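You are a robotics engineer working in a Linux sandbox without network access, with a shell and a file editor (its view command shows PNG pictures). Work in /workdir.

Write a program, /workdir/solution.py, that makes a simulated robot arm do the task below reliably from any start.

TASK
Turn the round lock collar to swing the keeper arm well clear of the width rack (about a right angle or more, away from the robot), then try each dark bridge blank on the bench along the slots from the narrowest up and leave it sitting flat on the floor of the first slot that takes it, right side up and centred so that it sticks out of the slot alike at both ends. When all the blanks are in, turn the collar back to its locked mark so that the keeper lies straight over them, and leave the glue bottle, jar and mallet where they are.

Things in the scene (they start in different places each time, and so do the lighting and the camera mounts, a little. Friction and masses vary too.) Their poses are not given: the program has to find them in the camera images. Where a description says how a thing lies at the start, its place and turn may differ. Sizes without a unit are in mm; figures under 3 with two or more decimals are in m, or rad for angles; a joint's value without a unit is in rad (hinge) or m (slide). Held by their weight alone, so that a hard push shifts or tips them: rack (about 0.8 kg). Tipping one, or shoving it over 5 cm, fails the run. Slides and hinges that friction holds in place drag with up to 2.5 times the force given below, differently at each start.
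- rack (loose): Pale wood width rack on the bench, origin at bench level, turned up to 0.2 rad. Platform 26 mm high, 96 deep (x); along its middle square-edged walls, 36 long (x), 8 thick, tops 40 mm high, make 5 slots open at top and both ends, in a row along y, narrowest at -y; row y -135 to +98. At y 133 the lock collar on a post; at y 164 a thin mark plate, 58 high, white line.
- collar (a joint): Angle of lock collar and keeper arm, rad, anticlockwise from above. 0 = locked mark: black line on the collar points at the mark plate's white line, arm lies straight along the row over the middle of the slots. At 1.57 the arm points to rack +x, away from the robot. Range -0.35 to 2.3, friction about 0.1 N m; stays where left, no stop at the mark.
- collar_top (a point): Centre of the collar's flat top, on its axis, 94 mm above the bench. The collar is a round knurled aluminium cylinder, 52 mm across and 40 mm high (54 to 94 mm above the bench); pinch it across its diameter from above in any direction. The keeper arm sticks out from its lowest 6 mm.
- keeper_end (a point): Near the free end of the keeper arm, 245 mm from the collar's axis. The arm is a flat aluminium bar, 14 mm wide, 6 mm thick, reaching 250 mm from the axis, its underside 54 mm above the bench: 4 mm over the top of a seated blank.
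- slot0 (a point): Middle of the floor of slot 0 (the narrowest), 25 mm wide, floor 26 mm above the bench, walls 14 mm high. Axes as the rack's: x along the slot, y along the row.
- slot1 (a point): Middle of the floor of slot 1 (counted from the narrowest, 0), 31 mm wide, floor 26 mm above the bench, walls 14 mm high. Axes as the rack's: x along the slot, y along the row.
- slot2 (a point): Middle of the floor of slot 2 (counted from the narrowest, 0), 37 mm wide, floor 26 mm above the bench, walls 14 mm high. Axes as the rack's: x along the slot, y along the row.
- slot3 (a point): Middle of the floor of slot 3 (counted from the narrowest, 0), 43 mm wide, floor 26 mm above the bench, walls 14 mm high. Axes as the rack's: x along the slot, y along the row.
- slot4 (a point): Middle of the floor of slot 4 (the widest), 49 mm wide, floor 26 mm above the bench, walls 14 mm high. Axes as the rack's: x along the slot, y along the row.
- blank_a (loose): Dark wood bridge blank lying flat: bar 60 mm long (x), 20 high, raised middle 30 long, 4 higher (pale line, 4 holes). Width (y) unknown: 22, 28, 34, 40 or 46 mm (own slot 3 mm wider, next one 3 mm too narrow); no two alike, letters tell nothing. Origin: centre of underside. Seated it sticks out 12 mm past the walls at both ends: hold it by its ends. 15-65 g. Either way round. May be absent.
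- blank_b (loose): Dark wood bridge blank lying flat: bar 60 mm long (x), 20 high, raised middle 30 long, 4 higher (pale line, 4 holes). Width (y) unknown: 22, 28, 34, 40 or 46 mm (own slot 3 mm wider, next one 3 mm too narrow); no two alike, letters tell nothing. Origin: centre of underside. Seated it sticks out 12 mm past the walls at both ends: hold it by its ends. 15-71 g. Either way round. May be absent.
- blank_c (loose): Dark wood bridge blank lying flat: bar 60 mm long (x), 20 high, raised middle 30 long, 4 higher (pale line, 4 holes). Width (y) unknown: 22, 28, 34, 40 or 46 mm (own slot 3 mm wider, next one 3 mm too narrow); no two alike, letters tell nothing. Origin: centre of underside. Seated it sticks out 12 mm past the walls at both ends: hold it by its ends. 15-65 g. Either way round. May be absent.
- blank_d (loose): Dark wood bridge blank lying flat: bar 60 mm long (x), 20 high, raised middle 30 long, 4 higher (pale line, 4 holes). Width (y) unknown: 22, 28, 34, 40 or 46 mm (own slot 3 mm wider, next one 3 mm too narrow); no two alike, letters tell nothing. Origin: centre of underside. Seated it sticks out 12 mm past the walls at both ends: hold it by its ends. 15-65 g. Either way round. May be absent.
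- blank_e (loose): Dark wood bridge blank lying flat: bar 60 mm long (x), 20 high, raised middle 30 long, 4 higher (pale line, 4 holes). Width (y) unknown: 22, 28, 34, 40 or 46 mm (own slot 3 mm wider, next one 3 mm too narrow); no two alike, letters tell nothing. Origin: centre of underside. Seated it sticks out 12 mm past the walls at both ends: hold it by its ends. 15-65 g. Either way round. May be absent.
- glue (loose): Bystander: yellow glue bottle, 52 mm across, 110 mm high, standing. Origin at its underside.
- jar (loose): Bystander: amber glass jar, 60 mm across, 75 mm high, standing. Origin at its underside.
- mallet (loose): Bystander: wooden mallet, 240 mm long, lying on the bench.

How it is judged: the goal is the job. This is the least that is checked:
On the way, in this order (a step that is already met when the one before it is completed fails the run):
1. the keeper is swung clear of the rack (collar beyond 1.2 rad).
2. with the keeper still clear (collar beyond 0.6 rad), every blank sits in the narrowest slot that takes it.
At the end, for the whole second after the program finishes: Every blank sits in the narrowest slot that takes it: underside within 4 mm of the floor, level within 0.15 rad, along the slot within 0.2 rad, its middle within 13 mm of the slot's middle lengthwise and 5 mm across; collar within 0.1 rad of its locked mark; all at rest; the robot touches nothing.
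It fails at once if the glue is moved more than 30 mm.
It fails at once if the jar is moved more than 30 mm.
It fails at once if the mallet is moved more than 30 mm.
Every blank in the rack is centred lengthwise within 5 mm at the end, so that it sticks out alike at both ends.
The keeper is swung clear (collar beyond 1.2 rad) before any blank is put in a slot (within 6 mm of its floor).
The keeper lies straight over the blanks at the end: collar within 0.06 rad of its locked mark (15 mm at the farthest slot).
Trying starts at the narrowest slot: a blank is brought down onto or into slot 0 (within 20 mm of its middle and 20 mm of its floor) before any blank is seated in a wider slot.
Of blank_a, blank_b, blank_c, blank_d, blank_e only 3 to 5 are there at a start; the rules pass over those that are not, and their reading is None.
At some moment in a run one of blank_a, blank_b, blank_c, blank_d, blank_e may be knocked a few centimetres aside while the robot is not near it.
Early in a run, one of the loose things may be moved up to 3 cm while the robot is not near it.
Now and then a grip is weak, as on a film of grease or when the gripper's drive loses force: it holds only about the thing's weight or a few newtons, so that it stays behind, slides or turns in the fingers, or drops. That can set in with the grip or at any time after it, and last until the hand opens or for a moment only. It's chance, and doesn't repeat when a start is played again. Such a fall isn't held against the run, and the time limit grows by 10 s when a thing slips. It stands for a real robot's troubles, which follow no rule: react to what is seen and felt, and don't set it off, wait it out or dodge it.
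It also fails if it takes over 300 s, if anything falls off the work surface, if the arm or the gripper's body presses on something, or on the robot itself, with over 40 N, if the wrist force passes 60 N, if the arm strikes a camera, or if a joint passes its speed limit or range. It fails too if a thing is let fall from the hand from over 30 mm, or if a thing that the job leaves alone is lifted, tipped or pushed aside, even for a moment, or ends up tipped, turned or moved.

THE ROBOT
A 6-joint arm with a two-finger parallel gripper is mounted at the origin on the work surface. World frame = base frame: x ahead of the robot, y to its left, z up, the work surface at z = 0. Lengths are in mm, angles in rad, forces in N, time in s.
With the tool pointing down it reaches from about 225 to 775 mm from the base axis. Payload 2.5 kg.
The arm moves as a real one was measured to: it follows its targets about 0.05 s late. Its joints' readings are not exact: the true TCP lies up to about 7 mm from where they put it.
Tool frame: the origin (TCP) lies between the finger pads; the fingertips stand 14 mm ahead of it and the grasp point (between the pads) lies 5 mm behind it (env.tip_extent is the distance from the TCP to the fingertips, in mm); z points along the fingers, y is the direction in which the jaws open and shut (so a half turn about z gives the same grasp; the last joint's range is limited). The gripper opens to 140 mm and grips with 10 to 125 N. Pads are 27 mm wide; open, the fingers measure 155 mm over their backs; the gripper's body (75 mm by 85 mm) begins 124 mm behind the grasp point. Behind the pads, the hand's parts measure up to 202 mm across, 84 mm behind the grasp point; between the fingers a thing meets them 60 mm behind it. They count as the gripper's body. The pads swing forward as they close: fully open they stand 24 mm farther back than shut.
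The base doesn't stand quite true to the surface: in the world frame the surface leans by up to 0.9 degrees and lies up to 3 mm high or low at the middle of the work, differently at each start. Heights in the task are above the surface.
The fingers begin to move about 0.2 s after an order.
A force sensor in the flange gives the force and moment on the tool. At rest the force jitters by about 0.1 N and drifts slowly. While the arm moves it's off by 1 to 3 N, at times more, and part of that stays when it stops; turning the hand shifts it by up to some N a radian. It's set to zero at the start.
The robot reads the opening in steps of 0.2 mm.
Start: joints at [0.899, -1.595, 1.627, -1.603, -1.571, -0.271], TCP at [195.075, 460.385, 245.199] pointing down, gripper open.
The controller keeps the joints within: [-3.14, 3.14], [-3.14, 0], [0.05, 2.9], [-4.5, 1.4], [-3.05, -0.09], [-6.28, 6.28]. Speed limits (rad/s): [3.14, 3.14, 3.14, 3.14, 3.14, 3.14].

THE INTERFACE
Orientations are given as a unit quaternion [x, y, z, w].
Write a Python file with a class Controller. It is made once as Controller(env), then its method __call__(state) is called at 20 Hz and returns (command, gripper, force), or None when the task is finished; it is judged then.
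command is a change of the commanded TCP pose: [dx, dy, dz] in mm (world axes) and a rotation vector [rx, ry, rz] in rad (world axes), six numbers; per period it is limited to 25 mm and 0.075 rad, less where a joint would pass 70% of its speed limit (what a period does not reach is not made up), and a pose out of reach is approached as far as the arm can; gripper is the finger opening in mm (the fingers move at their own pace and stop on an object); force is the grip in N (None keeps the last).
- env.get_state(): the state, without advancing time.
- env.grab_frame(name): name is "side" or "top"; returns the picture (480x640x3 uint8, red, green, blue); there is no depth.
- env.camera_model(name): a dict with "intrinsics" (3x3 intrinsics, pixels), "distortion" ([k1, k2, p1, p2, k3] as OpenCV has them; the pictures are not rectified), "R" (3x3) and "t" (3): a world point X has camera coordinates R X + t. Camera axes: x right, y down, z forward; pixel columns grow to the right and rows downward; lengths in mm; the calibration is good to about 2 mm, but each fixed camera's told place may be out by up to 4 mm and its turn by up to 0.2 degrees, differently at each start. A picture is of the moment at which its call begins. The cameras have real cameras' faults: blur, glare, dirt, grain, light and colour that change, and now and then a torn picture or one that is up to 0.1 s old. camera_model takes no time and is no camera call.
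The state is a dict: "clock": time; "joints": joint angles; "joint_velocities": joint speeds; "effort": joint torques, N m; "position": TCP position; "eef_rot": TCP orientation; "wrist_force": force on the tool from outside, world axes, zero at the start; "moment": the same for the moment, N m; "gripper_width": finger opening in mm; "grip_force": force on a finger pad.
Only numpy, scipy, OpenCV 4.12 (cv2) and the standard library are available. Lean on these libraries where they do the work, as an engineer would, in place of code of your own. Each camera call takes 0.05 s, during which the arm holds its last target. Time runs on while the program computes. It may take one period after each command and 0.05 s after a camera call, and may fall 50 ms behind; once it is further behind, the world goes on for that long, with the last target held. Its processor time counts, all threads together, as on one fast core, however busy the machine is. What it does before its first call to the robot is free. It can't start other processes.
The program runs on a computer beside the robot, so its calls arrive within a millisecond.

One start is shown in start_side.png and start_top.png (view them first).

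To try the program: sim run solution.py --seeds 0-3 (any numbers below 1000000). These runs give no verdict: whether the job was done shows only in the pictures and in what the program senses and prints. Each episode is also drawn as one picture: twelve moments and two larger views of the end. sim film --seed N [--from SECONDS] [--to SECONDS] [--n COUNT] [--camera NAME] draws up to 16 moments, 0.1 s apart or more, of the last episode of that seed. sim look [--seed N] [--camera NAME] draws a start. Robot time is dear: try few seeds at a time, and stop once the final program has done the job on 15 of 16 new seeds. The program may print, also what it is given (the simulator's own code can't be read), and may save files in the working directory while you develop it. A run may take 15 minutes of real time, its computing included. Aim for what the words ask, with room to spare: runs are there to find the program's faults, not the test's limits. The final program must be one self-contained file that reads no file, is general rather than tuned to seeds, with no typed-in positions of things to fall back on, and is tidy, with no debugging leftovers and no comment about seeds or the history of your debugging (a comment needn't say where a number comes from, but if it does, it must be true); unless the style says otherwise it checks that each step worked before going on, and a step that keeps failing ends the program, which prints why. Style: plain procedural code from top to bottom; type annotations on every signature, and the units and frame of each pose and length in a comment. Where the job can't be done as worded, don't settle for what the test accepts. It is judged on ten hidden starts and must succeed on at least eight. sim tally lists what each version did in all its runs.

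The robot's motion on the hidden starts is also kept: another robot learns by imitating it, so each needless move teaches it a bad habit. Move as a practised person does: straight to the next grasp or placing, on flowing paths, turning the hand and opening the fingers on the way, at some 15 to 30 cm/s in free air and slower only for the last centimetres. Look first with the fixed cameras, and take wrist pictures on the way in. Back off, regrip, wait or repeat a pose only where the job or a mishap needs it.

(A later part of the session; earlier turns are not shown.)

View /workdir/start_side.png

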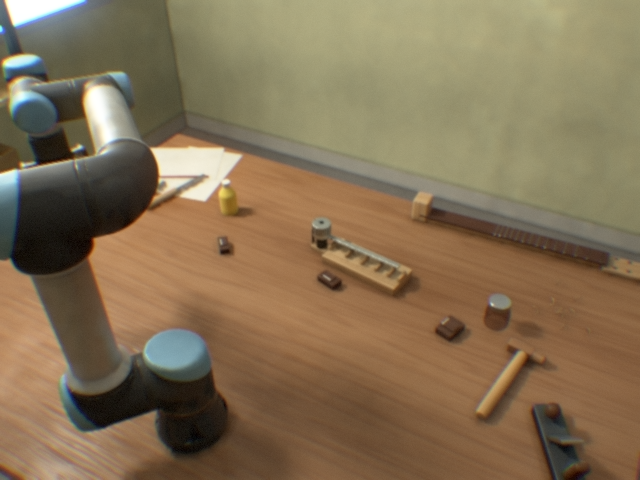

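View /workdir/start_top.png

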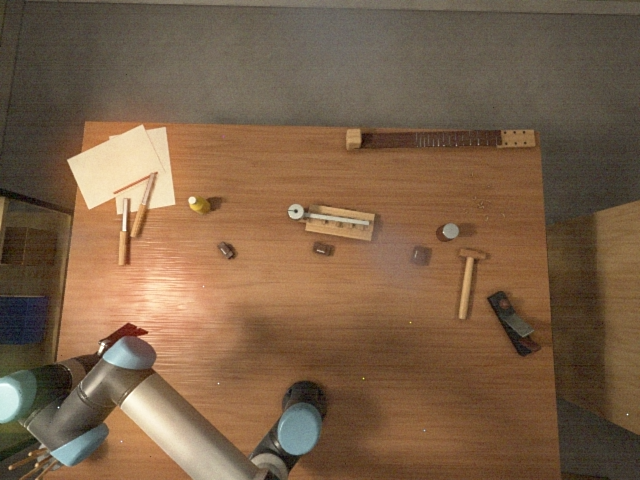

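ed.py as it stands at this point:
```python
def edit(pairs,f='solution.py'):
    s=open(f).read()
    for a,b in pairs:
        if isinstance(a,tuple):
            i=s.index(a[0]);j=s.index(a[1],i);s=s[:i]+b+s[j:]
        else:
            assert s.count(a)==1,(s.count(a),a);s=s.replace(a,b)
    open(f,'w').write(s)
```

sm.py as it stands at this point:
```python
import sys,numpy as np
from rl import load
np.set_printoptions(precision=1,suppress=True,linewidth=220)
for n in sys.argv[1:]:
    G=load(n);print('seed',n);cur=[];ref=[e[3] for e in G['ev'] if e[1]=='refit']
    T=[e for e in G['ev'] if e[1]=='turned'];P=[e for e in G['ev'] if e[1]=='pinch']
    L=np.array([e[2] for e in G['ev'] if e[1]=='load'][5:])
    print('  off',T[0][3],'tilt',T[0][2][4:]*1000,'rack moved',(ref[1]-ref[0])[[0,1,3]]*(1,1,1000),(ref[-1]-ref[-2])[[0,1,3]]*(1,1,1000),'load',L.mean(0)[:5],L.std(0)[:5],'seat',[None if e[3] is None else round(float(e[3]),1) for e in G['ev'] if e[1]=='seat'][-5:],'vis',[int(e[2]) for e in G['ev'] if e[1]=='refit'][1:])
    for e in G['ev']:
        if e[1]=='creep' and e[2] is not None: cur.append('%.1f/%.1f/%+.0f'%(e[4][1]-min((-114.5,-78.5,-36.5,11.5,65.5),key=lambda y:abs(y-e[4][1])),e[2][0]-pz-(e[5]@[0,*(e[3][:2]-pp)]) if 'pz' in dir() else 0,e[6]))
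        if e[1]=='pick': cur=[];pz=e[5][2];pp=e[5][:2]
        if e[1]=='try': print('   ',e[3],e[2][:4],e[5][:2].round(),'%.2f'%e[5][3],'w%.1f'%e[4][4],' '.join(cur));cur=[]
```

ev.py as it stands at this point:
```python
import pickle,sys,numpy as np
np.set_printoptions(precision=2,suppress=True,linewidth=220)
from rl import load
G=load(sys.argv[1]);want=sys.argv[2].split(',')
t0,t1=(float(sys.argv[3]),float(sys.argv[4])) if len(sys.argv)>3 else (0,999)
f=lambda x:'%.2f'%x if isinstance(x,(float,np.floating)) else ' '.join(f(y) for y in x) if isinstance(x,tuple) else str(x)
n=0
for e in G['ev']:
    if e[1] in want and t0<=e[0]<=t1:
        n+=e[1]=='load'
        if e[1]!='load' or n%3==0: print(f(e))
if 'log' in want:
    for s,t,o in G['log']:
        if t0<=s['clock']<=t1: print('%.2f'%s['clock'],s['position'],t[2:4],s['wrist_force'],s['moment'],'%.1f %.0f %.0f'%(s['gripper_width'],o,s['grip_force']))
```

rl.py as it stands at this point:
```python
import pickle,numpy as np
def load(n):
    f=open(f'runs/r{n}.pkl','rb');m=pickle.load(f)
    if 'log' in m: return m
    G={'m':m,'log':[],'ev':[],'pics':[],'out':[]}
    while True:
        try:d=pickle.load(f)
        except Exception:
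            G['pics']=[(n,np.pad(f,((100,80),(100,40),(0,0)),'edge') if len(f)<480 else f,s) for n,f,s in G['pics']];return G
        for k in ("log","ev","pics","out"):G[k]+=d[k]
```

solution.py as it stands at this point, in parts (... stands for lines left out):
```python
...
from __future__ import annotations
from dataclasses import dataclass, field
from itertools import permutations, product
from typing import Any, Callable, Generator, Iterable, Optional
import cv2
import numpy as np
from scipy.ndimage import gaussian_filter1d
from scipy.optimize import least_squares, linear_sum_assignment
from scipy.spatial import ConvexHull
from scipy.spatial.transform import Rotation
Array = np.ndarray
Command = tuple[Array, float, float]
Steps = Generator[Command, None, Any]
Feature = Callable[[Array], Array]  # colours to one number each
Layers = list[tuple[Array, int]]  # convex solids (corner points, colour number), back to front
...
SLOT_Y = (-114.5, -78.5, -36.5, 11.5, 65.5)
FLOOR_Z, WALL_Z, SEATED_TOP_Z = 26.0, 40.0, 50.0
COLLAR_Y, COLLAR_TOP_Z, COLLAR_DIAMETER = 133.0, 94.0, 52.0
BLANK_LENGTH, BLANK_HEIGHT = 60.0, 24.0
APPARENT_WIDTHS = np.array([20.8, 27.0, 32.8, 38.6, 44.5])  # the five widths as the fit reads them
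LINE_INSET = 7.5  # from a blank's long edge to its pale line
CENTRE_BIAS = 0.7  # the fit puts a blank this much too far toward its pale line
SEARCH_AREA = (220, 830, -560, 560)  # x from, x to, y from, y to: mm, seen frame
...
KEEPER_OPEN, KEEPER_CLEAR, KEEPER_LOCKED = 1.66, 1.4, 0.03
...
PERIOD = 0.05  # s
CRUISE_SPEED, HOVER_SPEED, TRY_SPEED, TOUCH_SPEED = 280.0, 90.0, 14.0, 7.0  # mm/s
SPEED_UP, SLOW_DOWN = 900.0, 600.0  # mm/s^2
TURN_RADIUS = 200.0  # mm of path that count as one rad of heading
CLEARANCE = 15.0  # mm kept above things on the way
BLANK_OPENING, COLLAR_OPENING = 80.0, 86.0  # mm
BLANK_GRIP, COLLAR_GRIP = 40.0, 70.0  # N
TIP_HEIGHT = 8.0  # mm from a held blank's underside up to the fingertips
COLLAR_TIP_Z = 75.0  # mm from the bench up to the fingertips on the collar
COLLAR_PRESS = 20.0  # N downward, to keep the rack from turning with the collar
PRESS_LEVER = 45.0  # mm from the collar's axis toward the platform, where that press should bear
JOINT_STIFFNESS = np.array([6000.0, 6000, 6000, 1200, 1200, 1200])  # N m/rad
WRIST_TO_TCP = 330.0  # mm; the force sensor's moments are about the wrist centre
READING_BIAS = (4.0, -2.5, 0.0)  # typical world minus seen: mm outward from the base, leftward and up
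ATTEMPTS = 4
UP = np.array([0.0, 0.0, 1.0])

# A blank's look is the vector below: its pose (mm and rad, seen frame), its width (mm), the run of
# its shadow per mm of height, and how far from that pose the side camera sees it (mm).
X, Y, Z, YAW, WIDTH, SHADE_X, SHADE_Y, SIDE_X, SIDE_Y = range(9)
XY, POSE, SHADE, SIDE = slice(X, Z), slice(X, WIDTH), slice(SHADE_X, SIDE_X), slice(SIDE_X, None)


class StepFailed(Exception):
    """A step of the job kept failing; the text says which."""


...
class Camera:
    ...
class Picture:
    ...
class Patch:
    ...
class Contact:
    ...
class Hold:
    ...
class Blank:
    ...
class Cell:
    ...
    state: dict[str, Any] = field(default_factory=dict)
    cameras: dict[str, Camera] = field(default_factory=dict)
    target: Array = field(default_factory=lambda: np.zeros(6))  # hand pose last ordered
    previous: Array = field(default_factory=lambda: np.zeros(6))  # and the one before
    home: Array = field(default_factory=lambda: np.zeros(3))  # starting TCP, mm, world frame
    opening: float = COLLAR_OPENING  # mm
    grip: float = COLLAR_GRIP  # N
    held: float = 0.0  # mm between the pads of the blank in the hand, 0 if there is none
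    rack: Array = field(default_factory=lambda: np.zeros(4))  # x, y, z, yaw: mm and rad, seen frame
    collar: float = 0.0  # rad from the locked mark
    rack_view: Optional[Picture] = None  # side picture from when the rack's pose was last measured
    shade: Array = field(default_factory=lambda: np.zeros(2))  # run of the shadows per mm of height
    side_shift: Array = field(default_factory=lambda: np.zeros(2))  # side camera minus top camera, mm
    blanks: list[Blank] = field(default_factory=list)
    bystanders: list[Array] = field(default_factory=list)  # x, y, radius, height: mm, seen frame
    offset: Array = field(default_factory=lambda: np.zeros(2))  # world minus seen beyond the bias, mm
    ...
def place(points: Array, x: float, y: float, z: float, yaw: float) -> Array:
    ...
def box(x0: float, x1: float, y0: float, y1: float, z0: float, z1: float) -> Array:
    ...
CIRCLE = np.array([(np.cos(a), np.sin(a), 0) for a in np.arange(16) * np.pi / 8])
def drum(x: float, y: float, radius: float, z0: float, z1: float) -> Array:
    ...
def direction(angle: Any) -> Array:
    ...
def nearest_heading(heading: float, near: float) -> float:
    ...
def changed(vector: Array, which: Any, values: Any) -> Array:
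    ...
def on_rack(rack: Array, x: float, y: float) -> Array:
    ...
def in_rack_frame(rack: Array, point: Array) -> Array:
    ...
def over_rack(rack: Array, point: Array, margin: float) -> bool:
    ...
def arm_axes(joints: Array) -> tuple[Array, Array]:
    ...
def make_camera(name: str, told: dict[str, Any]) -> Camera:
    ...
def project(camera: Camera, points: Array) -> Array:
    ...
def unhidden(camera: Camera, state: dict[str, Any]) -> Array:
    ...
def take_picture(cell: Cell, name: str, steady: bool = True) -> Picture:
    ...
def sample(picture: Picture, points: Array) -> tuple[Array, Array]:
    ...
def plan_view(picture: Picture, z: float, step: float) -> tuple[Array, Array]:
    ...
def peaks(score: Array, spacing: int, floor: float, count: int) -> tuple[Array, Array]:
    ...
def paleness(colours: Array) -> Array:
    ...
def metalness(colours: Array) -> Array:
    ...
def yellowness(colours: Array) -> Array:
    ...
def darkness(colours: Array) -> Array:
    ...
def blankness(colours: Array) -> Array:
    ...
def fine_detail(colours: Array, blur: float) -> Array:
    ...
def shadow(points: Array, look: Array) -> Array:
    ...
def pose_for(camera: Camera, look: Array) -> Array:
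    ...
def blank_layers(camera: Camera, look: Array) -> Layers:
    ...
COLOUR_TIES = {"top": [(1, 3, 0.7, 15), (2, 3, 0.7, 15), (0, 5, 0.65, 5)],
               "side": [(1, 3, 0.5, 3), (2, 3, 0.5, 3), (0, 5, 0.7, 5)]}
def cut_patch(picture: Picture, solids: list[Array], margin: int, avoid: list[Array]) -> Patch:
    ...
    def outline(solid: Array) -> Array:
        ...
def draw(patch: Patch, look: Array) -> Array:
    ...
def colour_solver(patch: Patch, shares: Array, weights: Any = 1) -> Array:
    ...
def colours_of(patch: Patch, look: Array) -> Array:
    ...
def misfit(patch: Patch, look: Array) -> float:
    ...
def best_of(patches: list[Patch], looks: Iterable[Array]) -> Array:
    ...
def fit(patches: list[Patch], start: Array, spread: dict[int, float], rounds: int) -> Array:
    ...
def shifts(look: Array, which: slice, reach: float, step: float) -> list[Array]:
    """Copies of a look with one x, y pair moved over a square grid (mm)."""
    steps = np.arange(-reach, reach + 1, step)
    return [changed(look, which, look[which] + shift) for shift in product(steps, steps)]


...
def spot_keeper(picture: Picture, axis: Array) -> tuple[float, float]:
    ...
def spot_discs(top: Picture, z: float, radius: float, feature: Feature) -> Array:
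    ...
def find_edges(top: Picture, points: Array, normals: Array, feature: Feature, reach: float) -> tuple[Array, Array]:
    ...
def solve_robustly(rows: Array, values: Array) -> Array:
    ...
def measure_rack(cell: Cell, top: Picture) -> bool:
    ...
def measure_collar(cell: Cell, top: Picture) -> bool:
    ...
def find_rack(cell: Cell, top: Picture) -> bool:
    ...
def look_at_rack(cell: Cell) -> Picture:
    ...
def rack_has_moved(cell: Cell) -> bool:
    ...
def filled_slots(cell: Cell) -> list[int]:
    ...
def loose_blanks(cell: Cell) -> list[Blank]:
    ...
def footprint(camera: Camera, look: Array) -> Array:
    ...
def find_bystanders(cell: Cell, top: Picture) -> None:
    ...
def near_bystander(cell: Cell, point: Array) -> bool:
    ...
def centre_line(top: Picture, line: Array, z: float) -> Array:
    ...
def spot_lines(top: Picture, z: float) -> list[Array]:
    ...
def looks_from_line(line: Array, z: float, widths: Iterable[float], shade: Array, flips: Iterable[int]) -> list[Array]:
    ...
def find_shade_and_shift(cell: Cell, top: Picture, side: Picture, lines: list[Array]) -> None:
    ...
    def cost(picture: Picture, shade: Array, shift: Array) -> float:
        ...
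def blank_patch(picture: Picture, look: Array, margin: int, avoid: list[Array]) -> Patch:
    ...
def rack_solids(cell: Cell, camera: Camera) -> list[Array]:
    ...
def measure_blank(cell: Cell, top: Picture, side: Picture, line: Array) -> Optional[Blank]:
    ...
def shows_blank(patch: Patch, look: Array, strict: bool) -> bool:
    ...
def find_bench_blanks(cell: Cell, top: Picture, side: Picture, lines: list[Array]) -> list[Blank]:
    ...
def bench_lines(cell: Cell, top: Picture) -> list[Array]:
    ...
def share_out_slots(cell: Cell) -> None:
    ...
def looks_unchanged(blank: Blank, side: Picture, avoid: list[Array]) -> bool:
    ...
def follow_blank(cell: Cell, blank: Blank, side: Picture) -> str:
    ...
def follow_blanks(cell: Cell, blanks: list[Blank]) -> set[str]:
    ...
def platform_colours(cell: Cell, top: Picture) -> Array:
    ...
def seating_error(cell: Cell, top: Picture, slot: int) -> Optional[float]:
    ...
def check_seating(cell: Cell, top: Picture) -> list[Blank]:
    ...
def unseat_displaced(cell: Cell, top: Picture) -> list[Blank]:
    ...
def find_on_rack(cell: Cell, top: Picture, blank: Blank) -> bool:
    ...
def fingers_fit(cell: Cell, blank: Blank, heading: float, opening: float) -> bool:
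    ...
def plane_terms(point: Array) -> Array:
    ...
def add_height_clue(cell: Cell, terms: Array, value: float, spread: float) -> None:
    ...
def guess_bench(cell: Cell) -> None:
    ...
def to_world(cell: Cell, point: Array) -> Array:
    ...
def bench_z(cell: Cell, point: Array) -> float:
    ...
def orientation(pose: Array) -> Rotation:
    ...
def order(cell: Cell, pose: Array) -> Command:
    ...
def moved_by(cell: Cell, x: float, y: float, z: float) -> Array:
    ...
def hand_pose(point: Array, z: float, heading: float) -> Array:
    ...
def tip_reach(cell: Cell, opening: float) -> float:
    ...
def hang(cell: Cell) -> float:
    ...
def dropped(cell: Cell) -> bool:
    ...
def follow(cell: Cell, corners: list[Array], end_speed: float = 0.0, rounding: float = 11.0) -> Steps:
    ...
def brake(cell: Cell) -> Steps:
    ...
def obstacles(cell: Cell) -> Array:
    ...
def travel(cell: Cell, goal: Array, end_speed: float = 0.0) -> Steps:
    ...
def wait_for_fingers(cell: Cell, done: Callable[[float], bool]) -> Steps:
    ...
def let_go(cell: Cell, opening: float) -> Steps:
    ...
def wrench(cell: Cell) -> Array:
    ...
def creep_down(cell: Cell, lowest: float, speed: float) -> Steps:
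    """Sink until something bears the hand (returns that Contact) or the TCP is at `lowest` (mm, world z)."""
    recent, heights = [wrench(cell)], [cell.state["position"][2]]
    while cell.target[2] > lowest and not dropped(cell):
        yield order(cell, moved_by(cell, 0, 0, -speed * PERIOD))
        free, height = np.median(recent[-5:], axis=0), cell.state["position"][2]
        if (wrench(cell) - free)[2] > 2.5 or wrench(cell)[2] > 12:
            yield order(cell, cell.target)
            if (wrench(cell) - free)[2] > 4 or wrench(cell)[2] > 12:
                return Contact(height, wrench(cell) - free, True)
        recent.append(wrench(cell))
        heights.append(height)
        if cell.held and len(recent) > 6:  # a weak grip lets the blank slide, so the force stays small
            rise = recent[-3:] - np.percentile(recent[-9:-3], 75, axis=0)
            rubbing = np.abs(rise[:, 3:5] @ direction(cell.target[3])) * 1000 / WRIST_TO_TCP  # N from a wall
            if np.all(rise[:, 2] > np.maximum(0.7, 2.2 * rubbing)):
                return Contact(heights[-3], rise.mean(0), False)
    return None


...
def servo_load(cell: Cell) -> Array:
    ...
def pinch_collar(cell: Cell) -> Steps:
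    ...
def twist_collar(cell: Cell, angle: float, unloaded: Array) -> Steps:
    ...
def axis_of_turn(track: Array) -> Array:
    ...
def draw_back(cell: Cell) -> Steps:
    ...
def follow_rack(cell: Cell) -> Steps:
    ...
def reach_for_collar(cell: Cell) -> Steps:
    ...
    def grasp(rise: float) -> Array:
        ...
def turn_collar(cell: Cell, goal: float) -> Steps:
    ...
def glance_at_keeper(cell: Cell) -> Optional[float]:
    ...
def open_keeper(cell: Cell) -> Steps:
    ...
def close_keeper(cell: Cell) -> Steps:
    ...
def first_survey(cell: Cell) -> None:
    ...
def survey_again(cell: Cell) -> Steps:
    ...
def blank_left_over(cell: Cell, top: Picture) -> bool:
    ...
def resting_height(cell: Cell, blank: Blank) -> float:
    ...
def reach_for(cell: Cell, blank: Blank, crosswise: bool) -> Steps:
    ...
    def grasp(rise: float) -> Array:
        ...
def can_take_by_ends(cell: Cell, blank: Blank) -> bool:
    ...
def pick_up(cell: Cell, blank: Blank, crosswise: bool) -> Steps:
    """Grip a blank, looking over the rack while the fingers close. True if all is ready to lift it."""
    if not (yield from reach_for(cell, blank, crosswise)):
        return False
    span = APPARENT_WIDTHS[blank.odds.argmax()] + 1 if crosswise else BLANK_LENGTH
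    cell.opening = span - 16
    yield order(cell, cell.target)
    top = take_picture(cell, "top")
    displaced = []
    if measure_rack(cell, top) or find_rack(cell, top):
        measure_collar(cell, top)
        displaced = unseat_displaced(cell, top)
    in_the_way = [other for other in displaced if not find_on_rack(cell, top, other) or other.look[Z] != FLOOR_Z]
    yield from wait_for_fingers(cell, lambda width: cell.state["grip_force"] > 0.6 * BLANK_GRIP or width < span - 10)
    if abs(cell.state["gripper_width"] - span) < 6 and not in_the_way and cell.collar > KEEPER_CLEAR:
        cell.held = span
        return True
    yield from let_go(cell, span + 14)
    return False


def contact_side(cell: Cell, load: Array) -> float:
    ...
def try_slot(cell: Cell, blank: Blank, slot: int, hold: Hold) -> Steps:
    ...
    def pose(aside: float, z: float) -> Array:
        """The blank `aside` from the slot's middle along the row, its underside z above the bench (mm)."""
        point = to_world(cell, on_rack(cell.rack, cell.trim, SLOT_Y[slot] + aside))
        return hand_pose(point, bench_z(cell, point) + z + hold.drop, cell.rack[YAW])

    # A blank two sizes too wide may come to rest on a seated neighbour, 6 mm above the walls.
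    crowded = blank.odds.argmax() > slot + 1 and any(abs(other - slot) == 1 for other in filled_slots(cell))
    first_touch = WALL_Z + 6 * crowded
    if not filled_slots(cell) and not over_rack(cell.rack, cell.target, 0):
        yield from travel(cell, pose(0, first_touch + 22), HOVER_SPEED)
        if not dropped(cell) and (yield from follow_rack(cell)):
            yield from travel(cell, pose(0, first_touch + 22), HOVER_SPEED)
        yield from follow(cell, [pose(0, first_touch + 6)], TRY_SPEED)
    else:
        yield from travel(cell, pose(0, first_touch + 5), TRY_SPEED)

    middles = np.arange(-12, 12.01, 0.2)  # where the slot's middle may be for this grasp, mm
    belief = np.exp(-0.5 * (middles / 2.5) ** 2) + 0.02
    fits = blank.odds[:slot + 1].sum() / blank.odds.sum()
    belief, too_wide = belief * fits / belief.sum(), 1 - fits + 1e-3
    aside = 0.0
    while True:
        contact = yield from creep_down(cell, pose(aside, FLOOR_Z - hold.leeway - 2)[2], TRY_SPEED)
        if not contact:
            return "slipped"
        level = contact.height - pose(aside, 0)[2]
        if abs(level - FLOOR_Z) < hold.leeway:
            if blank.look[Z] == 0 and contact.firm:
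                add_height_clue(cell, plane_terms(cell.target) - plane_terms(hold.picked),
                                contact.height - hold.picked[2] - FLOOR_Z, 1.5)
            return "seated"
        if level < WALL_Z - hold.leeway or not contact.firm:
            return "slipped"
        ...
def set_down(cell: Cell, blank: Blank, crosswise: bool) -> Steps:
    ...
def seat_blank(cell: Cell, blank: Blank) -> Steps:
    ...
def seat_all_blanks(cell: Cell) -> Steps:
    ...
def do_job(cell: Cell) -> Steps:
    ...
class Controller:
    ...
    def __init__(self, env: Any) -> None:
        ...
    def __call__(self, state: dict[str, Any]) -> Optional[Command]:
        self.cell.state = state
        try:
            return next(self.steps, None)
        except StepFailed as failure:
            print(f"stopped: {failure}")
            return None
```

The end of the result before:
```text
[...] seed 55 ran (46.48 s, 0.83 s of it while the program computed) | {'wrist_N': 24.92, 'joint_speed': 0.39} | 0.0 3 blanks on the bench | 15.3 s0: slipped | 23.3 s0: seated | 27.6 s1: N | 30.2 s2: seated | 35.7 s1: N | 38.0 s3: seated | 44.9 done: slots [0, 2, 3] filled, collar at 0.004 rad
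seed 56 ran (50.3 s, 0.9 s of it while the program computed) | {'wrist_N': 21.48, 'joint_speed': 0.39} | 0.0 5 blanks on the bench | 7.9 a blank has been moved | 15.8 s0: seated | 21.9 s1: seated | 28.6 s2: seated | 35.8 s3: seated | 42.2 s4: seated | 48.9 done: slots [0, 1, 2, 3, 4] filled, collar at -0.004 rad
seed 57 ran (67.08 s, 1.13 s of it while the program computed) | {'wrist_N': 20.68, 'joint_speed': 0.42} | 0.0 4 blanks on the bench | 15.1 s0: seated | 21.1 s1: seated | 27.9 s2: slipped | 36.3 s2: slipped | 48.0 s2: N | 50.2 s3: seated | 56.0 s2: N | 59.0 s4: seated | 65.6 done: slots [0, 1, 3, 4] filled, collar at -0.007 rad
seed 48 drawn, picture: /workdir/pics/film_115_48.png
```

```bash
cd /workdir && export OMP_NUM_THREADS=1 OPENBLAS_NUM_THREADS=1; python3 - <<'E'
from ed import edit
edit([('''    """Copies of a look with one x, y pair moved over a square grid (mm)."""
    steps = np.arange(-reach, reach + 1, step)''','''    """Copies of a look with one x, y pair moved over a square grid (mm), the unmoved one first."""
    steps = sorted(np.arange(-reach, reach + 1, step), key=abs)'''),
("XY, POSE, SHADE, SIDE = slice(X, Z), slice(X, WIDTH), slice(SHADE_X, SIDE_X), slice(SIDE_X, None)","XY, POSE, SIDE = slice(X, Z), slice(X, WIDTH), slice(SIDE_X, None)")])
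E
python3 sm.py 55 57 | cut -c1-150; for a in "55 14.7 15.4" "57 27.3 28" "57 35.7 36.4"; do set -- $a; echo $1; python3 ev.py $1 log $2 $3 | cut -c1-130; done
```

```text
seed 55
  off [0. 0.] tilt [21.7 -3.8] rack moved [-0.3 -0.1 -0. ] [-0.2  0.1  0. ] load [-0.  -0.8 18.8 -0.6 -0.1] [1.7 1.6 2.8 0.7 0.5] seat [-1.5, -0.5, -0
    0 slip [483. -99.] -1.22 w23.1 
    0 seat [483. -99.] -1.22 w23.1 0.0/26.5/-3
    1 too  [555. -56.] 0.25 w37.9 0.0/40.0/-20 2.2/39.9/-7
    2 seat [555. -56.] 0.25 w37.9 0.0/39.4/-20 2.2/25.9/+3
    1 too  [415. 306.] 0.92 w38.5 0.0/42.2/+0
    3 seat [415. 306.] 0.92 w38.5 0.0/28.1/-2
seed 57
  off [0. 0.] tilt [  4.8 -11.4] rack moved [ 0.8 -0.2  3.8] [-0.3  0.1  0.7] load [-0.4  0.2 18.9 -0.5  0.1] [1.8 1.1 2.6 0.6 0.7] seat [-0.6, -0.5, 
    0 seat [518.  62.] 1.39 w21.6 0.0/27.9/+7
    1 seat [474. 201.] -0.25 w23.0 0.0/26.8/-2
    2 slip [529. 348.] -1.52 w38.3 0.0/32.0/-3
    2 slip [529. 348.] -1.52 w38.3 0.0/39.4/+8
    2 too  [529. 349.] -1.49 w38.6 0.0/40.1/-6
    3 seat [529. 349.] -1.49 w38.6 0.0/26.7/-11
    2 too  [ 464. -205.] 1.11 w46.7 0.0/41.8/+18
    4 seat [ 464. -205.] 1.11 w46.7 0.0/40.8/-26 2.2/28.4/+21
55
14.73 [585.49  19.12  49.28] [47.95 -0.11] [-0.12  0.05  0.54] [-0.3   0.01  0.  ] 59.2 44 16
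14.78 [585.49  19.13  48.59] [47.25 -0.11] [0.1  0.43 1.72] [-0.06  0.06  0.01] 59.2 44 16
14.83 [585.51  19.2   47.93] [46.55 -0.11] [-0.32  0.56  1.83] [-0.03  0.18  0.02] 59.2 44 16
14.88 [585.51  19.21  47.26] [45.85 -0.11] [-0.28  0.68  1.73] [-0.02  0.18  0.01] 59.2 44 16
14.93 [585.51  19.22  46.56] [45.15 -0.11] [-0.37  0.77  2.17] [-0.02  0.17  0.02] 59.2 44 16
14.98 [585.51  19.22  45.87] [44.45 -0.11] [-0.26  1.06  2.23] [-0.03  0.18  0.01] 59.2 44 16
15.03 [585.51  19.22  45.17] [43.75 -0.11] [-0.43  0.87  2.14] [-0.03  0.17  0.02] 59.2 44 16
15.08 [585.51  19.22  44.47] [43.05 -0.11] [-0.52  0.33  1.96] [-0.03  0.17  0.03] 59.2 44 16
15.13 [585.51  19.22  43.77] [42.35 -0.11] [-0.48  0.79  1.85] [-0.02  0.18  0.01] 59.2 44 16
15.18 [585.51  19.22  43.07] [41.65 -0.11] [-0.5   0.76  2.09] [-0.03  0.17  0.01] 59.2 44 16
15.23 [585.51  19.23  42.36] [40.95 -0.11] [-0.52  1.06  1.8 ] [-0.03  0.19  0.01] 59.2 44 16
15.28 [585.5   19.23  41.66] [40.25 -0.11] [-0.69  0.77  1.69] [-0.01  0.19  0.01] 59.2 44 16
15.33 [585.5   19.23  40.96] [42.05 -0.11] [-0.56  1.09  1.91] [-0.01  0.2   0.01] 59.2 44 16
15.38 [585.5   19.23  41.16] [46.   -0.11] [ 0.56  0.75 -0.52] [-0.09 -0.07  0.02] 58.1 44 40
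57
27.33 [651.84  10.37  62.69] [61.36 -0.07] [-0.29 -0.77  1.49] [ 0.01  0.19 -0.  ] 59.4 44 10
27.38 [651.84  10.37  62.03] [60.66 -0.07] [-0.03 -0.56  1.26] [ 0.01  0.19 -0.  ] 59.4 44 10
27.43 [651.85  10.37  61.35] [59.96 -0.07] [-0.28 -0.71  0.86] [ 0.01  0.19 -0.  ] 59.4 44 10
27.48 [651.84  10.36  60.64] [59.26 -0.07] [-0.45 -1.03  1.38] [ 0.   0.2 -0. ] 59.4 44 10
27.53 [651.84  10.37  59.95] [58.56 -0.07] [-0.48 -0.92  0.77] [ 0.    0.22 -0.01] 59.4 44 10
27.58 [651.83  10.36  59.23] [57.86 -0.07] [-0.28 -0.95  0.97] [ 0.    0.22 -0.  ] 59.7 44 10
27.63 [651.85  10.37  58.54] [57.16 -0.07] [-0.24 -1.1   1.52] [-0.    0.21 -0.01] 59.7 44 10
27.68 [651.84  10.37  57.84] [56.46 -0.07] [-0.4  -0.97  1.32] [ 0.02  0.19 -0.  ] 59.7 44 10
27.73 [651.84  10.37  57.14] [55.76 -0.07] [-0.04 -0.69  1.27] [ 0.01  0.21 -0.  ] 59.7 44 10
27.78 [651.84  10.36  56.45] [55.06 -0.07] [ 0.13 -0.64  1.03] [-0.    0.21 -0.  ] 59.7 44 10
27.83 [651.84  10.37  55.74] [54.36 -0.07] [-0.12 -0.51  1.33] [ 0.    0.22 -0.01] 59.7 44 10
27.88 [652.06  10.33  55.41] [54.36 -0.07] [-3.07 -0.31 12.94] [ 0.17  1.17 -0.01] 58.3 44 41
27.93 [652.12  10.33  55.3 ] [55.48 -0.07] [-5.02 -0.01 15.39] [ 0.22  1.88 -0.02] 58.3 44 42
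27.98 [652.06  10.35  55.51] [58.79 -0.07] [-1.7  -0.37  6.3 ] [ 0.05  0.77 -0.01] 58.3 44 41
57
35.73 [651.67  10.35  69.49] [67.66 -0.07] [ 0.42 -1.57 -1.12] [-0.   -0.01  0.  ] 59.2 44 17
35.78 [651.68  10.35  68.01] [66.96 -0.07] [ 0.51 -1.3  -0.74] [-0.   -0.01 -0.  ] 59.2 44 17
35.83 [651.77  10.35  67.32] [66.26 -0.07] [ 0.41 -0.83 -0.01] [-0.01 -0.01 -0.  ] 59.2 44 17
35.88 [651.83  10.37  66.74] [65.56 -0.07] [ 0.36 -0.8   0.03] [-0.   -0.01 -0.  ] 59.2 44 17
35.93 [651.85  10.38  66.11] [64.86 -0.07] [ 0.3  -0.79  0.2 ] [ 0.   -0.01 -0.  ] 59.2 44 17
35.98 [651.87  10.38  65.43] [64.16 -0.07] [ 0.4  -0.86 -0.04] [-0.   -0.01 -0.  ] 59.2 44 17
36.03 [651.86  10.38  64.74] [63.46 -0.07] [ 0.36 -0.79 -0.14] [ 0.   -0.01  0.  ] 59.2 44 17
36.08 [651.86  10.37  64.05] [62.76 -0.07] [ 0.36 -1.11  0.01] [ 0.   -0.01 -0.01] 59.2 44 17
36.13 [651.86  10.38  63.35] [62.06 -0.07] [-0.13 -0.9   0.68] [ 0.07  0.07 -0.01] 59.2 44 17
36.18 [651.87  10.38  62.72] [61.36 -0.07] [-0.7  -0.85  2.31] [ 0.03  0.34 -0.01] 59.2 44 17
36.23 [651.88  10.37  62.08] [60.66 -0.07] [-0.87 -1.05  2.01] [0.03 0.35 0.  ] 59.2 44 17
36.28 [651.87  10.37  61.38] [62.48 -0.07] [-0.88 -1.09  2.48] [ 0.02  0.36 -0.  ] 59.2 44 17
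36.33 [651.75  10.39  61.17] [66.46 -0.07] [ 0.41 -1.28 -0.71] [-0.01 -0.05 -0.01] 59.2 44 17
36.38 [651.56  10.46  62.81] [72.65 -0.07] [-0.03 -0.99 -1.14] [-0.    0.01  0.  ] 59.2 44 17
```

```bash
cd /workdir && export OMP_NUM_THREADS=1 OPENBLAS_NUM_THREADS=1; cat > o15.py <<'E'
import glob,numpy as np,pickle
from rl import load
from solution import direction
np.set_printoptions(precision=1,suppress=True,linewidth=260)
D=[]
for f in sorted(glob.glob('runs/r*.pkl')):
    G=load(f[6:-4]);t0=None
    for e in G['ev']:
        if e[1]=='in' and e[2]=='creep_down': t0=e[0]
        if e[1]=='creep':
            L=[l for l in G['log'] if t0-1e-6<=l[0]['clock']<=e[0]+1e-6]
            if L[0][2]>50 or abs(e[4][0])>5: continue
            W=np.array([[*l[0]['wrist_force'],*l[0]['moment'],l[0]['grip_force'],l[0]['gripper_width'],l[1][3]] for l in L])
            D.append((f[6:-4],t0,None if e[2] is None else e[2][2],W))
pickle.dump(D,open('creeps.pkl','wb'));print(len(D))
for n,t,firm,W in D:
    if W[:,6].min()<30 or W[:,7].min()<57.4 or W[:,7].max()>58.6: print(n,'%.0f'%t,firm,'g%.0f'%W[:,6].min(),W[:,2],'\n          rub',W[:,3:5]@direction(W[0,8])/.33)
E
python3 o15.py
```

```text
324
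20 27 False g18 [-0.3 -0.5  0.3  0.5  0.4  0.2  0.2  0.8  1.   0.7  0.6  0.7  0.5  0.7  0.7  0.6  0.8  1.   0.7  0.4  0.6  0.6  0.6  0.4  0.3  1.4  2.2  2.2  2.3] 
          rub [-0.1 -0.1 -0.1 -0.1 -0.1 -0.1 -0.1  0.6  0.7  0.8  0.8  0.8  0.7  0.7  0.7  0.7  0.7  0.6  0.5  0.5  0.5  0.5  0.4  0.4  0.3 -0.1 -0.  -0.1 -0.1]
21 19 False g28 [-0.7 -0.1  0.1  0.1  0.   0.1 -0.1  0.1  0.2  0.2 -0.2 -0.3  0.  -0.2  0.   0.3  0.3  0.3  0.1  0.1 -0.   0.1  0.2  0.   0.5  0.   0.  -0.2  0.2  3.7  3.4  4.2  3.7  4.3  3.6] 
          rub [-0.1 -0.2 -0.1 -0.1 -0.1 -0.1 -0.1 -0.1 -0.1 -0.1 -0.1 -0.1 -0.1 -0.1 -0.1 -0.1 -0.1 -0.1 -0.1 -0.1 -0.1 -0.1 -0.1 -0.1 -0.1 -0.1 -0.1 -0.1 -0.1 -0.  -0.  -0.1 -0.1 -0.1 -0.1]
22 30 False g5 [-1.2 -0.9 -0.4 -0.  -0.1 -0.2  0.1  0.1  0.2  1.1  0.5  0.9  0.7  0.8] 
          rub [-0.1 -0.1 -0.1 -0.1 -0.1 -0.1 -0.1 -0.1  0.1  1.   0.9  0.9  0.9  0.8]
23 13 False g7 [-0.7 -0.5 -0.4 -0.1 -0.6 -0.3 -0.5 -0.2 -0.2  0.2 -0.2 -0.   0.2 -0.   0.  -0.1 -0.1 -0.4 -0.5 -0.2 -0.1 -0.1 -0.1  0.1  0.1  0.2 -0.2 -0.1  0.1  0.8  1.2  0.8] 
          rub [-0.1 -0.1 -0.1 -0.1 -0.1 -0.1 -0.1 -0.1 -0.1 -0.1 -0.1 -0.1 -0.1 -0.1 -0.1 -0.1 -0.1 -0.1 -0.1 -0.1 -0.1 -0.1 -0.1 -0.1 -0.1 -0.1 -0.1 -0.1 -0.1  0.1 -0.1 -0.1]
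24 13 False g5 [-0.5 -0.2  0.   0.1  0.1 -0.  -0.2  0.   0.  -0.1 -0.6 -0.3 -0.3 -0.4 -0.1  0.4  0.4  0.4  0.4  0.2  0.1  0.2  0.3 -0.3 -0.4  0.  -0.1  0.   0.4  0.6  0.5  0.7] 
          rub [-0.1 -0.1 -0.1 -0.1 -0.1 -0.1 -0.1 -0.1 -0.1 -0.1 -0.1 -0.1 -0.1 -0.1 -0.1 -0.1 -0.1 -0.1 -0.1 -0.1 -0.1 -0.1 -0.1 -0.1 -0.1 -0.1 -0.1 -0.1  0.  -0.1 -0.1 -0.1]
27 27 False g19 [-1.3 -0.8 -0.2 -0.2 -0.3 -0.1 -0.1 -0.3 -0.1 -0.   0.1 -0.1 -0.  -0.1 -0.2 -0.4 -0.1 -0.1 -0.4  0.  -0.2 -0.1  0.1 -0.  -0.1 -0.1  0.7  2.1  2.2  1.7] 
          rub [0.1 0.1 0.1 0.1 0.1 0.1 0.1 0.1 0.1 0.1 0.1 0.1 0.1 0.1 0.1 0.1 0.1 0.  0.1 0.1 0.  0.1 0.  0.1 0.1 0.1 0.1 0.1 0.  0. ]
29 14 False g16 [-0.4 -0.2 -0.1 -0.2 -0.1  0.2  0.1 -0.1 -0.2  0.1  1.2  1.2  1.4] 
          rub [-0.1 -0.1 -0.1 -0.1 -0.1 -0.1 -0.1 -0.1 -0.1 -0.1 -0.4 -0.5 -0.5]
29 34 False g11 [-0.8 -0.6 -0.2 -0.4 -0.2 -0.2 -0.1  1.9  1.6  1.6] 
          rub [-0.1 -0.1 -0.1 -0.1 -0.1 -0.1 -0.1 -0.1 -0.1 -0.1]
31 14 True g2 [-0.3 -0.4 -0.1 -0.1  0.1 -0.  -0.3  0.1  9.7 11.4] 
          rub [-0.1 -0.1 -0.1 -0.1 -0.1 -0.  -0.  -0.2  1.1  1.8]
32 52 False g11 [-1.  -0.5  0.1 -0.   0.1  0.1  0.1  1.1  1.   0.9] 
          rub [-0.1 -0.1 -0.1 -0.1 -0.1 -0.1 -0.1 -0.2 -0.3 -0.3]
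33 13 True g47 [-0.6 -0.3 -0.2 -0.5 -0.  -0.1 -0.4 -0.1 -0.2 -0.3 -0.3 -0.1 -0.2 -0.2  0.2 -0.  -0.2 -0.2  0.2  0.  -0.2 -0.  -0.  -0.2 -0.2 -0.1 10.  11.4] 
          rub [-0.1 -0.1 -0.1 -0.1 -0.1 -0.1 -0.1 -0.1 -0.1 -0.1 -0.1 -0.1 -0.1 -0.1 -0.1 -0.1 -0.1 -0.1 -0.1 -0.1 -0.1 -0.1 -0.1 -0.1 -0.1 -0.1  0.4  1.3]
34 28 False g7 [-0.9 -0.9 -0.2 -0.1  0.   0.1 -0.1  0.3  0.  -0.4 -0.1 -0.2 -0.1 -0.3  0.1 -0.1  0.1 -0.1  0.1  0.1 -0.1  0.  -0.1 -0.4 -0.1 -0.3  0.1  0.1 -0.3  0.9  0.9  0.8] 
          rub [-0.1 -0.1 -0.1 -0.1 -0.1 -0.1 -0.1 -0.1 -0.  -0.1 -0.1 -0.1 -0.1 -0.1 -0.1 -0.1 -0.1 -0.1 -0.  -0.1 -0.1 -0.1 -0.1 -0.1 -0.1 -0.1 -0.1 -0.1 -0.1 -0.1 -0.1 -0.1]
35 13 False g10 [-0.5 -0.1  0.   0.2  0.1  0.1  0.  -0.1  0.3 -0.1 -0.3 -0.  -0.1 -0.1 -0.3 -0.2 -0.   0.  -0.1  0.1  0.2 -0.1 -0.1  0.  -0.1  0.1 -0.2 -0.4 -0.1  0.1 -0.1  1.4  1.3  0.9] 
          rub [-0.1 -0.1 -0.1 -0.1 -0.1 -0.1 -0.1 -0.1 -0.1 -0.  -0.  -0.1 -0.1 -0.  -0.  -0.  -0.1 -0.  -0.  -0.1 -0.  -0.  -0.1 -0.1 -0.1 -0.1 -0.1 -0.1 -0.1 -0.  -0.1  0.  -0.  -0.1]
35 26 True g47 [-1.3 -0.8  0.1  0.2  0.3  0.5  0.4  0.5  0.7  0.4  0.2  0.3  0.4  0.1  0.5  0.4  0.4  0.6  0.7  0.4  0.5  0.2  6.7 10.4] 
          rub [-0.  -0.   0.  -0.9 -0.9 -0.9 -0.9 -1.  -1.  -1.  -1.  -1.1 -1.1 -1.1 -1.1 -1.1 -1.2 -1.2 -1.2 -1.2 -1.2 -1.3 -0.8  0.5]
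40 45 False g18 [-0.7 -0.8 -0.3 -0.4 -0.4  0.  -0.  -0.2 -0.6 -0.1  0.  -0.1 -0.1 -0.   0.  -0.1 -0.3 -0.3 -0.3 -0.3  2.2  2.   2.5  1.8  2.5  2. ] 
          rub [ 0.   0.1 -0.  -0.  -0.  -0.1 -0.  -0.  -0.  -0.  -0.  -0.1 -0.1 -0.1 -0.  -0.  -0.1 -0.  -0.  -0.  -0.1 -0.  -0.1 -0.  -0.1 -0. ]
42 28 True g47 [-1.  -0.6 -1.  -0.7 -0.3 -0.4 -0.3 -0.1 -0.4 -0.2 -0.2 -0.3 -0.2 -0.3 -0.5 -0.4 -0.5 -0.3 -0.7 -0.5  0.4 10.3 12.8] 
          rub [-0.  -0.  -0.1 -0.1 -0.1 -0.   0.  -0.  -0.  -0.  -0.  -0.  -0.  -0.  -0.   0.  -0.  -0.  -0.  -0.  -0.1  0.2  0.6]
42 48 False g7 [-1.  -0.9 -0.4 -0.1 -0.5 -0.3 -0.1 -0.5 -0.3 -0.3 -0.3 -0.3 -0.3 -0.4 -0.2 -0.3 -0.2 -0.3 -0.2 -0.1 -0.2 -0.3 -0.2 -0.   0.2  0.2  0.1  0.7  1.   1.2] 
          rub [-0.  -0.  -0.  -0.  -0.1 -0.   0.  -0.  -0.1  0.   0.  -0.  -0.  -0.  -0.  -0.1 -0.  -0.1 -0.  -0.  -0.1  0.  -0.  -0.   0.   0.   0.  -0.2 -0.   0. ]
43 14 False g5 [-0.5 -0.   0.3  0.2 -0.2  0.   0.1  0.   0.3  0.2 -0.1  0.   0.2  0.   0.3  0.6  0.3  0.5  0.2  0.1  0.2  0.4 -0.   0.5  0.7  0.9  0.8  0.9] 
          rub [-0.2 -0.2 -0.1 -0.2 -0.2 -0.2 -0.2 -0.1 -0.1 -0.2 -0.2 -0.1 -0.1 -0.2 -0.2 -0.2 -0.2 -0.2 -0.1 -0.1 -0.2 -0.2 -0.1 -0.2 -0.2 -0.2 -0.2 -0.2]
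43 55 True g39 [-1.1 -0.5 -0.3 -0.2 -0.2 -0.1 -0.2 -0.1 -0.   0.   0.   0.2  0.2  0.2  0.1  0.1 -0.1 -0.   0.2  0.2  0.   0.1  0.2 -0.   0.1  0.3  0.3  0.2 13.3 15. ] 
          rub [-0.1 -0.1 -0.1 -0.1 -0.1 -0.1 -0.1 -0.1  0.   0.1  0.2  0.2  0.2  0.2  0.2  0.3  0.2  0.2  0.2  0.2  0.2  0.2  0.2  0.2  0.2  0.2  0.2  0.2  1.4  1.5]
46 26 False g6 [-1.  -0.2 -0.1  0.2  0.  -0.2 -0.1 -0.1  0.1  0.   0.  -0.1  0.1 -0.1  0.2 -0.2 -0.1 -0.   0.1  0.1  0.3 -0.  -0.2 -0.1 -0.2  0.1  0.2  0.8  1.3  1.4] 
          rub [-0.1 -0.1 -0.1 -0.1 -0.1 -0.1 -0.1 -0.  -0.1 -0.1 -0.  -0.1 -0.1 -0.  -0.  -0.1 -0.1 -0.1 -0.1 -0.  -0.  -0.  -0.1 -0.1 -0.1 -0.  -0.   0.1 -0.  -0.1]
47 29 True g47 [-1.6  5.3  7.3] 
          rub [0.  1.  0.8]
47 29 True g47 [-1.4 -0.9 -0.6 -0.6 -1.  -0.7 -0.5 -0.6 -0.4 -0.7 -0.3 -0.5 -0.4 -0.1 -0.2 -0.5 -0.4 -0.5 -0.3 -0.6 -0.2 -0.9 -0.5 -0.6 -0.2 -0.5 -0.5 -0.5  5.4  8.9] 
          rub [ 0.2  0.2  0.  -0.  -0.  -0.  -0.  -0.   0.   0.  -0.  -0.  -0.  -0.   0.  -0.   0.  -0.   0.   0.  -0.   0.   0.  -0.  -0.   0.  -0.  -0.   0.7  0.4]
53 31 False g8 [-0.8 -0.6  0.4  0.3  0.2  0.3  0.3  0.   0.1  0.  -0.5  0.  -0.1 -0.2 -0.4  0.1 -0.3  0.2  0.2  0.3  0.2  0.1  0.1 -0.2 -0.1  0.3  0.3 -0.   1.2  1.7  1.6] 
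          rub [-0.1 -0.1 -0.1 -0.  -0.  -0.  -0.  -0.  -0.  -0.  -0.1 -0.1 -0.1 -0.  -0.1 -0.  -0.  -0.  -0.  -0.  -0.  -0.  -0.  -0.  -0.1 -0.  -0.  -0.1  0.2 -0.  -0. ]
55 13 None g16 [-0.7 -0.4 -0.1 -0.2 -0.   0.1  0.1 -0.  -0.1  0.3  0.2  0.2  0.4  0.6  0.5  0.5  0.4  0.5  0.5  0.7  0.5  0.5  0.5  0.7  0.2  0.4  0.4  0.5  0.5  1.7  1.8  1.7  2.2  2.2  2.1  2.   1.9  2.1  1.8  1.7  1.9] 
          rub [-0.1 -0.1 -0.1 -0.1 -0.1 -0.1 -0.1 -0.1 -0.1 -0.1 -0.5 -0.5 -0.6 -0.6 -0.6 -0.7 -0.7 -0.7 -0.7 -0.8 -0.8 -0.8 -0.8 -0.8 -0.8 -0.9 -0.9 -0.9 -0.9 -0.2 -0.2 -0.1 -0.1 -0.1 -0.1 -0.1 -0.1 -0.1 -0.1 -0.1 -0.1]
56 41 True g47 [-1.2 -0.8  0.1  0.1  0.1 -0.1 -0.1 -0.3 -0.2 -0.3 -0.3 -0.4 -0.2 -0.2 -0.3  0.2  0.1 -0.4 -0.3 -0.6 -0.6 -0.1 12.8 15. ] 
          rub [0.  0.  0.  0.  0.1 0.1 0.  0.1 0.  0.  0.  0.  0.  0.  0.  0.1 0.  0.1 0.  0.  0.  0.  0.3 0.4]
57 27 True g10 [-0.5 -0.6  0.1  0.2  0.2  0.1  0.   0.   0.6  1.5  1.3  0.9  1.4  0.8  1.   1.5  1.3  1.3  1.   1.3 12.9 15.4] 
          rub [-0.   0.  -0.   0.  -0.  -0.  -0.  -0.   0.1 -0.  -0.   0.  -0.  -0.  -0.  -0.   0.  -0.  -0.  -0.   0.3  0.3]
57 36 False g17 [-1.1 -0.7 -0.   0.   0.2 -0.  -0.1  0.   0.7  2.3  2.   2.5] 
          rub [-0.  -0.  -0.   0.   0.  -0.   0.   0.   0.2  0.   0.  -0. ]
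```

```bash
cd /workdir && export OMP_NUM_THREADS=1 OPENBLAS_NUM_THREADS=1; cat > e11.py <<'E'
from ed import edit
edit([
("rise = recent[-3:] - np.percentile(recent[-9:-3], 75, axis=0)","rise = recent[-3:] - np.median(recent[2:-3], axis=0)  # the first readings still show the braking"),
("np.maximum(0.7, 2.2 * rubbing)","np.maximum(0.5 if cell.grip_gave else 0.8, 2.2 * rubbing)"),
("0 if there is none\n","0 if there is none\n    grip_gave: bool = False  # the pads' force has dropped since that blank was taken\n"),
("        cell.held = span\n","        cell.held, cell.grip_gave = span, False\n"),
("        self.cell.state = state\n","        self.cell.state = state\n        self.cell.grip_gave |= state[\"grip_force\"] < 0.6 * BLANK_GRIP\n"),
("        if level < WALL_Z - hold.leeway or not contact.firm:\n","        # A blank that has slid down in the fingers meets the floor almost as early as the walls.\n        if level < WALL_Z - (3 if cell.grip_gave else hold.leeway) or not contact.firm:\n"),
])
E
python3 e11.py; python3 - <<'E'
import pickle,numpy as np
from solution import direction
np.set_printoptions(precision=1,suppress=True,linewidth=260)
for n,t,firm,W in pickle.load(open('creeps.pkl','rb')):
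    hit=None
    for k in range(7,len(W)+1):
        if W[k-1,2]-np.median(W[max(k-6,0):k-1,2])>4: break
        rise=W[k-3:k,:6]-np.median(W[2:k-3,:6],axis=0);rub=np.abs(rise[:,3:5]@direction(W[0,8]))/.33
        if np.all(rise[:,2]>np.maximum(.5 if W[:k,6].min()<24 else .8,2.2*rub)): hit=k;break
    if (hit is None)!=(firm is True) or (hit and hit<len(W)-1): print(n,round(t),firm,'g%.0f'%W[:,6].min(),hit,len(W),W[:,2])
E
```

```text
19 27 False g40 None 9 [-1.3 -1.  -0.5 -0.5 -0.3 -0.4  1.5  0.5  0.5]
21 19 False g28 None 35 [-0.7 -0.1  0.1  0.1  0.   0.1 -0.1  0.1  0.2  0.2 -0.2 -0.3  0.  -0.2  0.   0.3  0.3  0.3  0.1  0.1 -0.   0.1  0.2  0.   0.5  0.   0.  -0.2  0.2  3.7  3.4  4.2  3.7  4.3  3.6]
22 30 False g5 None 14 [-1.2 -0.9 -0.4 -0.  -0.1 -0.2  0.1  0.1  0.2  1.1  0.5  0.9  0.7  0.8]
23 30 False g41 None 9 [-1.1 -0.9 -0.3 -0.2  0.1 -0.   2.1  0.5  0.3]
24 13 False g5 None 32 [-0.5 -0.2  0.   0.1  0.1 -0.  -0.2  0.   0.  -0.1 -0.6 -0.3 -0.3 -0.4 -0.1  0.4  0.4  0.4  0.4  0.2  0.1  0.2  0.3 -0.3 -0.4  0.  -0.1  0.   0.4  0.6  0.5  0.7]
31 39 False g40 None 11 [-1.  -1.  -0.3  0.   0.1 -0.4 -0.5  2.3  0.4  0.6  0.3]
40 45 False g18 23 26 [-0.7 -0.8 -0.3 -0.4 -0.4  0.  -0.  -0.2 -0.6 -0.1  0.  -0.1 -0.1 -0.   0.  -0.1 -0.3 -0.3 -0.3 -0.3  2.2  2.   2.5  1.8  2.5  2. ]
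55 13 None g16 32 41 [-0.7 -0.4 -0.1 -0.2 -0.   0.1  0.1 -0.  -0.1  0.3  0.2  0.2  0.4  0.6  0.5  0.5  0.4  0.5  0.5  0.7  0.5  0.5  0.5  0.7  0.2  0.4  0.4  0.5  0.5  1.7  1.8  1.7  2.2  2.2  2.1  2.   1.9  2.1  1.8  1.7  1.9]
57 27 True g10 12 22 [-0.5 -0.6  0.1  0.2  0.2  0.1  0.   0.   0.6  1.5  1.3  0.9  1.4  0.8  1.   1.5  1.3  1.3  1.   1.3 12.9 15.4]
```

```bash
cd /workdir && python3 - <<'E'
from ed import edit
edit([("np.maximum(0.5 if cell.grip_gave else 0.8, 2.2 * rubbing)","(0.5 if cell.grip_gave else np.maximum(0.8, 2.2 * rubbing))")])
E
awk 'length>120{print FNR": "length}' solution.py; sed -n '/^def creep_down/,/^# ---/p' solution.py; cat > fin.sh <<'E'
sim run solution.py --seeds $1 > fin_$1.log 2>&1
python3 - fin_$1.log <<'P'
import re,sys
t=open(sys.argv[1]).read()
for m in re.finditer(r'seed (\d+): (.*?)(?=\nseed \d+|\Z)',t,re.S):
    b=re.sub(r'peaks \(.*?\): |printed:','',m.group(2))
    print('seed',m.group(1),' | '.join(x.strip() for x in b.split('\n') if x.strip()).replace('too narrow','N').replace('slot ','s'))
P
E
bash fin.sh 100-107
```

```text
def creep_down(cell: Cell, lowest: float, speed: float) -> Steps:
    """Sink until something bears the hand (returns that Contact) or the TCP is at `lowest` (mm, world z)."""
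    recent, heights = [wrench(cell)], [cell.state["position"][2]]
    while cell.target[2] > lowest and not dropped(cell):
        yield order(cell, moved_by(cell, 0, 0, -speed * PERIOD))
        free, height = np.median(recent[-5:], axis=0), cell.state["position"][2]
        if (wrench(cell) - free)[2] > 2.5 or wrench(cell)[2] > 12:
            yield order(cell, cell.target)
            if (wrench(cell) - free)[2] > 4 or wrench(cell)[2] > 12:
                return Contact(height, wrench(cell) - free, True)
        recent.append(wrench(cell))
        heights.append(height)
        if cell.held and len(recent) > 6:  # a weak grip lets the blank slide, so the force stays small
            rise = recent[-3:] - np.median(recent[2:-3], axis=0)  # the first readings still show the braking
            rubbing = np.abs(rise[:, 3:5] @ direction(cell.target[3])) * 1000 / WRIST_TO_TCP  # N from a wall
            if np.all(rise[:, 2] > (0.5 if cell.grip_gave else np.maximum(0.8, 2.2 * rubbing))):
                return Contact(heights[-3], rise.mean(0), False)
    return None


# ---------------------------------------------------------------------------------- the collar
seed 100 ran (55.76 s, 0.51 s of it while the program computed) | {'wrist_N': 21.63, 'joint_speed': 0.4} | 4 blanks on the bench | s0: N | s1: seated | s0: N | s2: seated | the blank in s1 is not where it should be | s0: N | s3: seated | s1: seated | s0: N | s4: seated | done: slots [1, 2, 3, 4] filled, collar at 0.004 rad
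seed 101 ran (48.97 s, 1.07 s of it while the program computed) | {'wrist_N': 21.93, 'joint_speed': 0.4} | 5 blanks on the bench | s0: seated | s1: seated | s2: seated | s3: seated | a blank has been moved | s4: seated | done: slots [0, 1, 2, 3, 4] filled, collar at 0.002 rad
seed 102 ran (35.92 s, 0.97 s of it while the program computed) | {'wrist_N': 20.77, 'joint_speed': 0.4} | 3 blanks on the bench | s0: seated | a blank has been moved | s1: seated | s2: N | s3: seated | done: slots [0, 1, 3] filled, collar at -0.003 rad
seed 103 ran (58.1 s, 1.35 s of it while the program computed) | {'wrist_N': 21.43, 'joint_speed': 0.43} | 5 blanks on the bench | s0: slipped | s0: seated | s1: seated | a blank has been moved | s2: seated | s3: seated | s4: seated | done: slots [0, 1, 2, 3, 4] filled, collar at -0.003 rad
seed 104 ran (64.01 s, 0.96 s of it while the program computed) | {'wrist_N': 20.54, 'joint_speed': 0.42} | 4 blanks on the bench | s0: N | s1: seated | s0: N | s2: seated | s0: slipped | s0: N | s3: seated | the blank in s2 is not where it should be | s0: N | s4: seated | s2: seated | done: slots [1, 2, 3, 4] filled, collar at 0.007 rad
seed 105 ran (60.34 s, 1.04 s of it while the program computed) | {'wrist_N': 21.68, 'joint_speed': 0.39} | 4 blanks on the bench | s0: seated | s1: seated | s2: seated | s3: N | s4: seated | a blank seems to be out of place | done: slots [0, 1, 2, 4] filled, collar at -0.001 rad
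seed 106 ran (73.41 s, 3.01 s of it while the program computed) | {'wrist_N': 21.38, 'joint_speed': 0.39} | 5 blanks on the bench | s0: slipped | s0: seated | s1: seated | s2: seated | a blank has been moved | s3: seated | s4: seated | done: slots [0, 1, 2, 3, 4] filled, collar at -0.004 rad
seed 107 ran (41.05 s, 0.9 s of it while the program computed) | {'wrist_N': 21.25, 'joint_speed': 0.4} | 3 blanks on the bench | s0: seated | s1: seated | s2: N | s3: seated | done: slots [0, 1, 3] filled, collar at 0.001 rad
```

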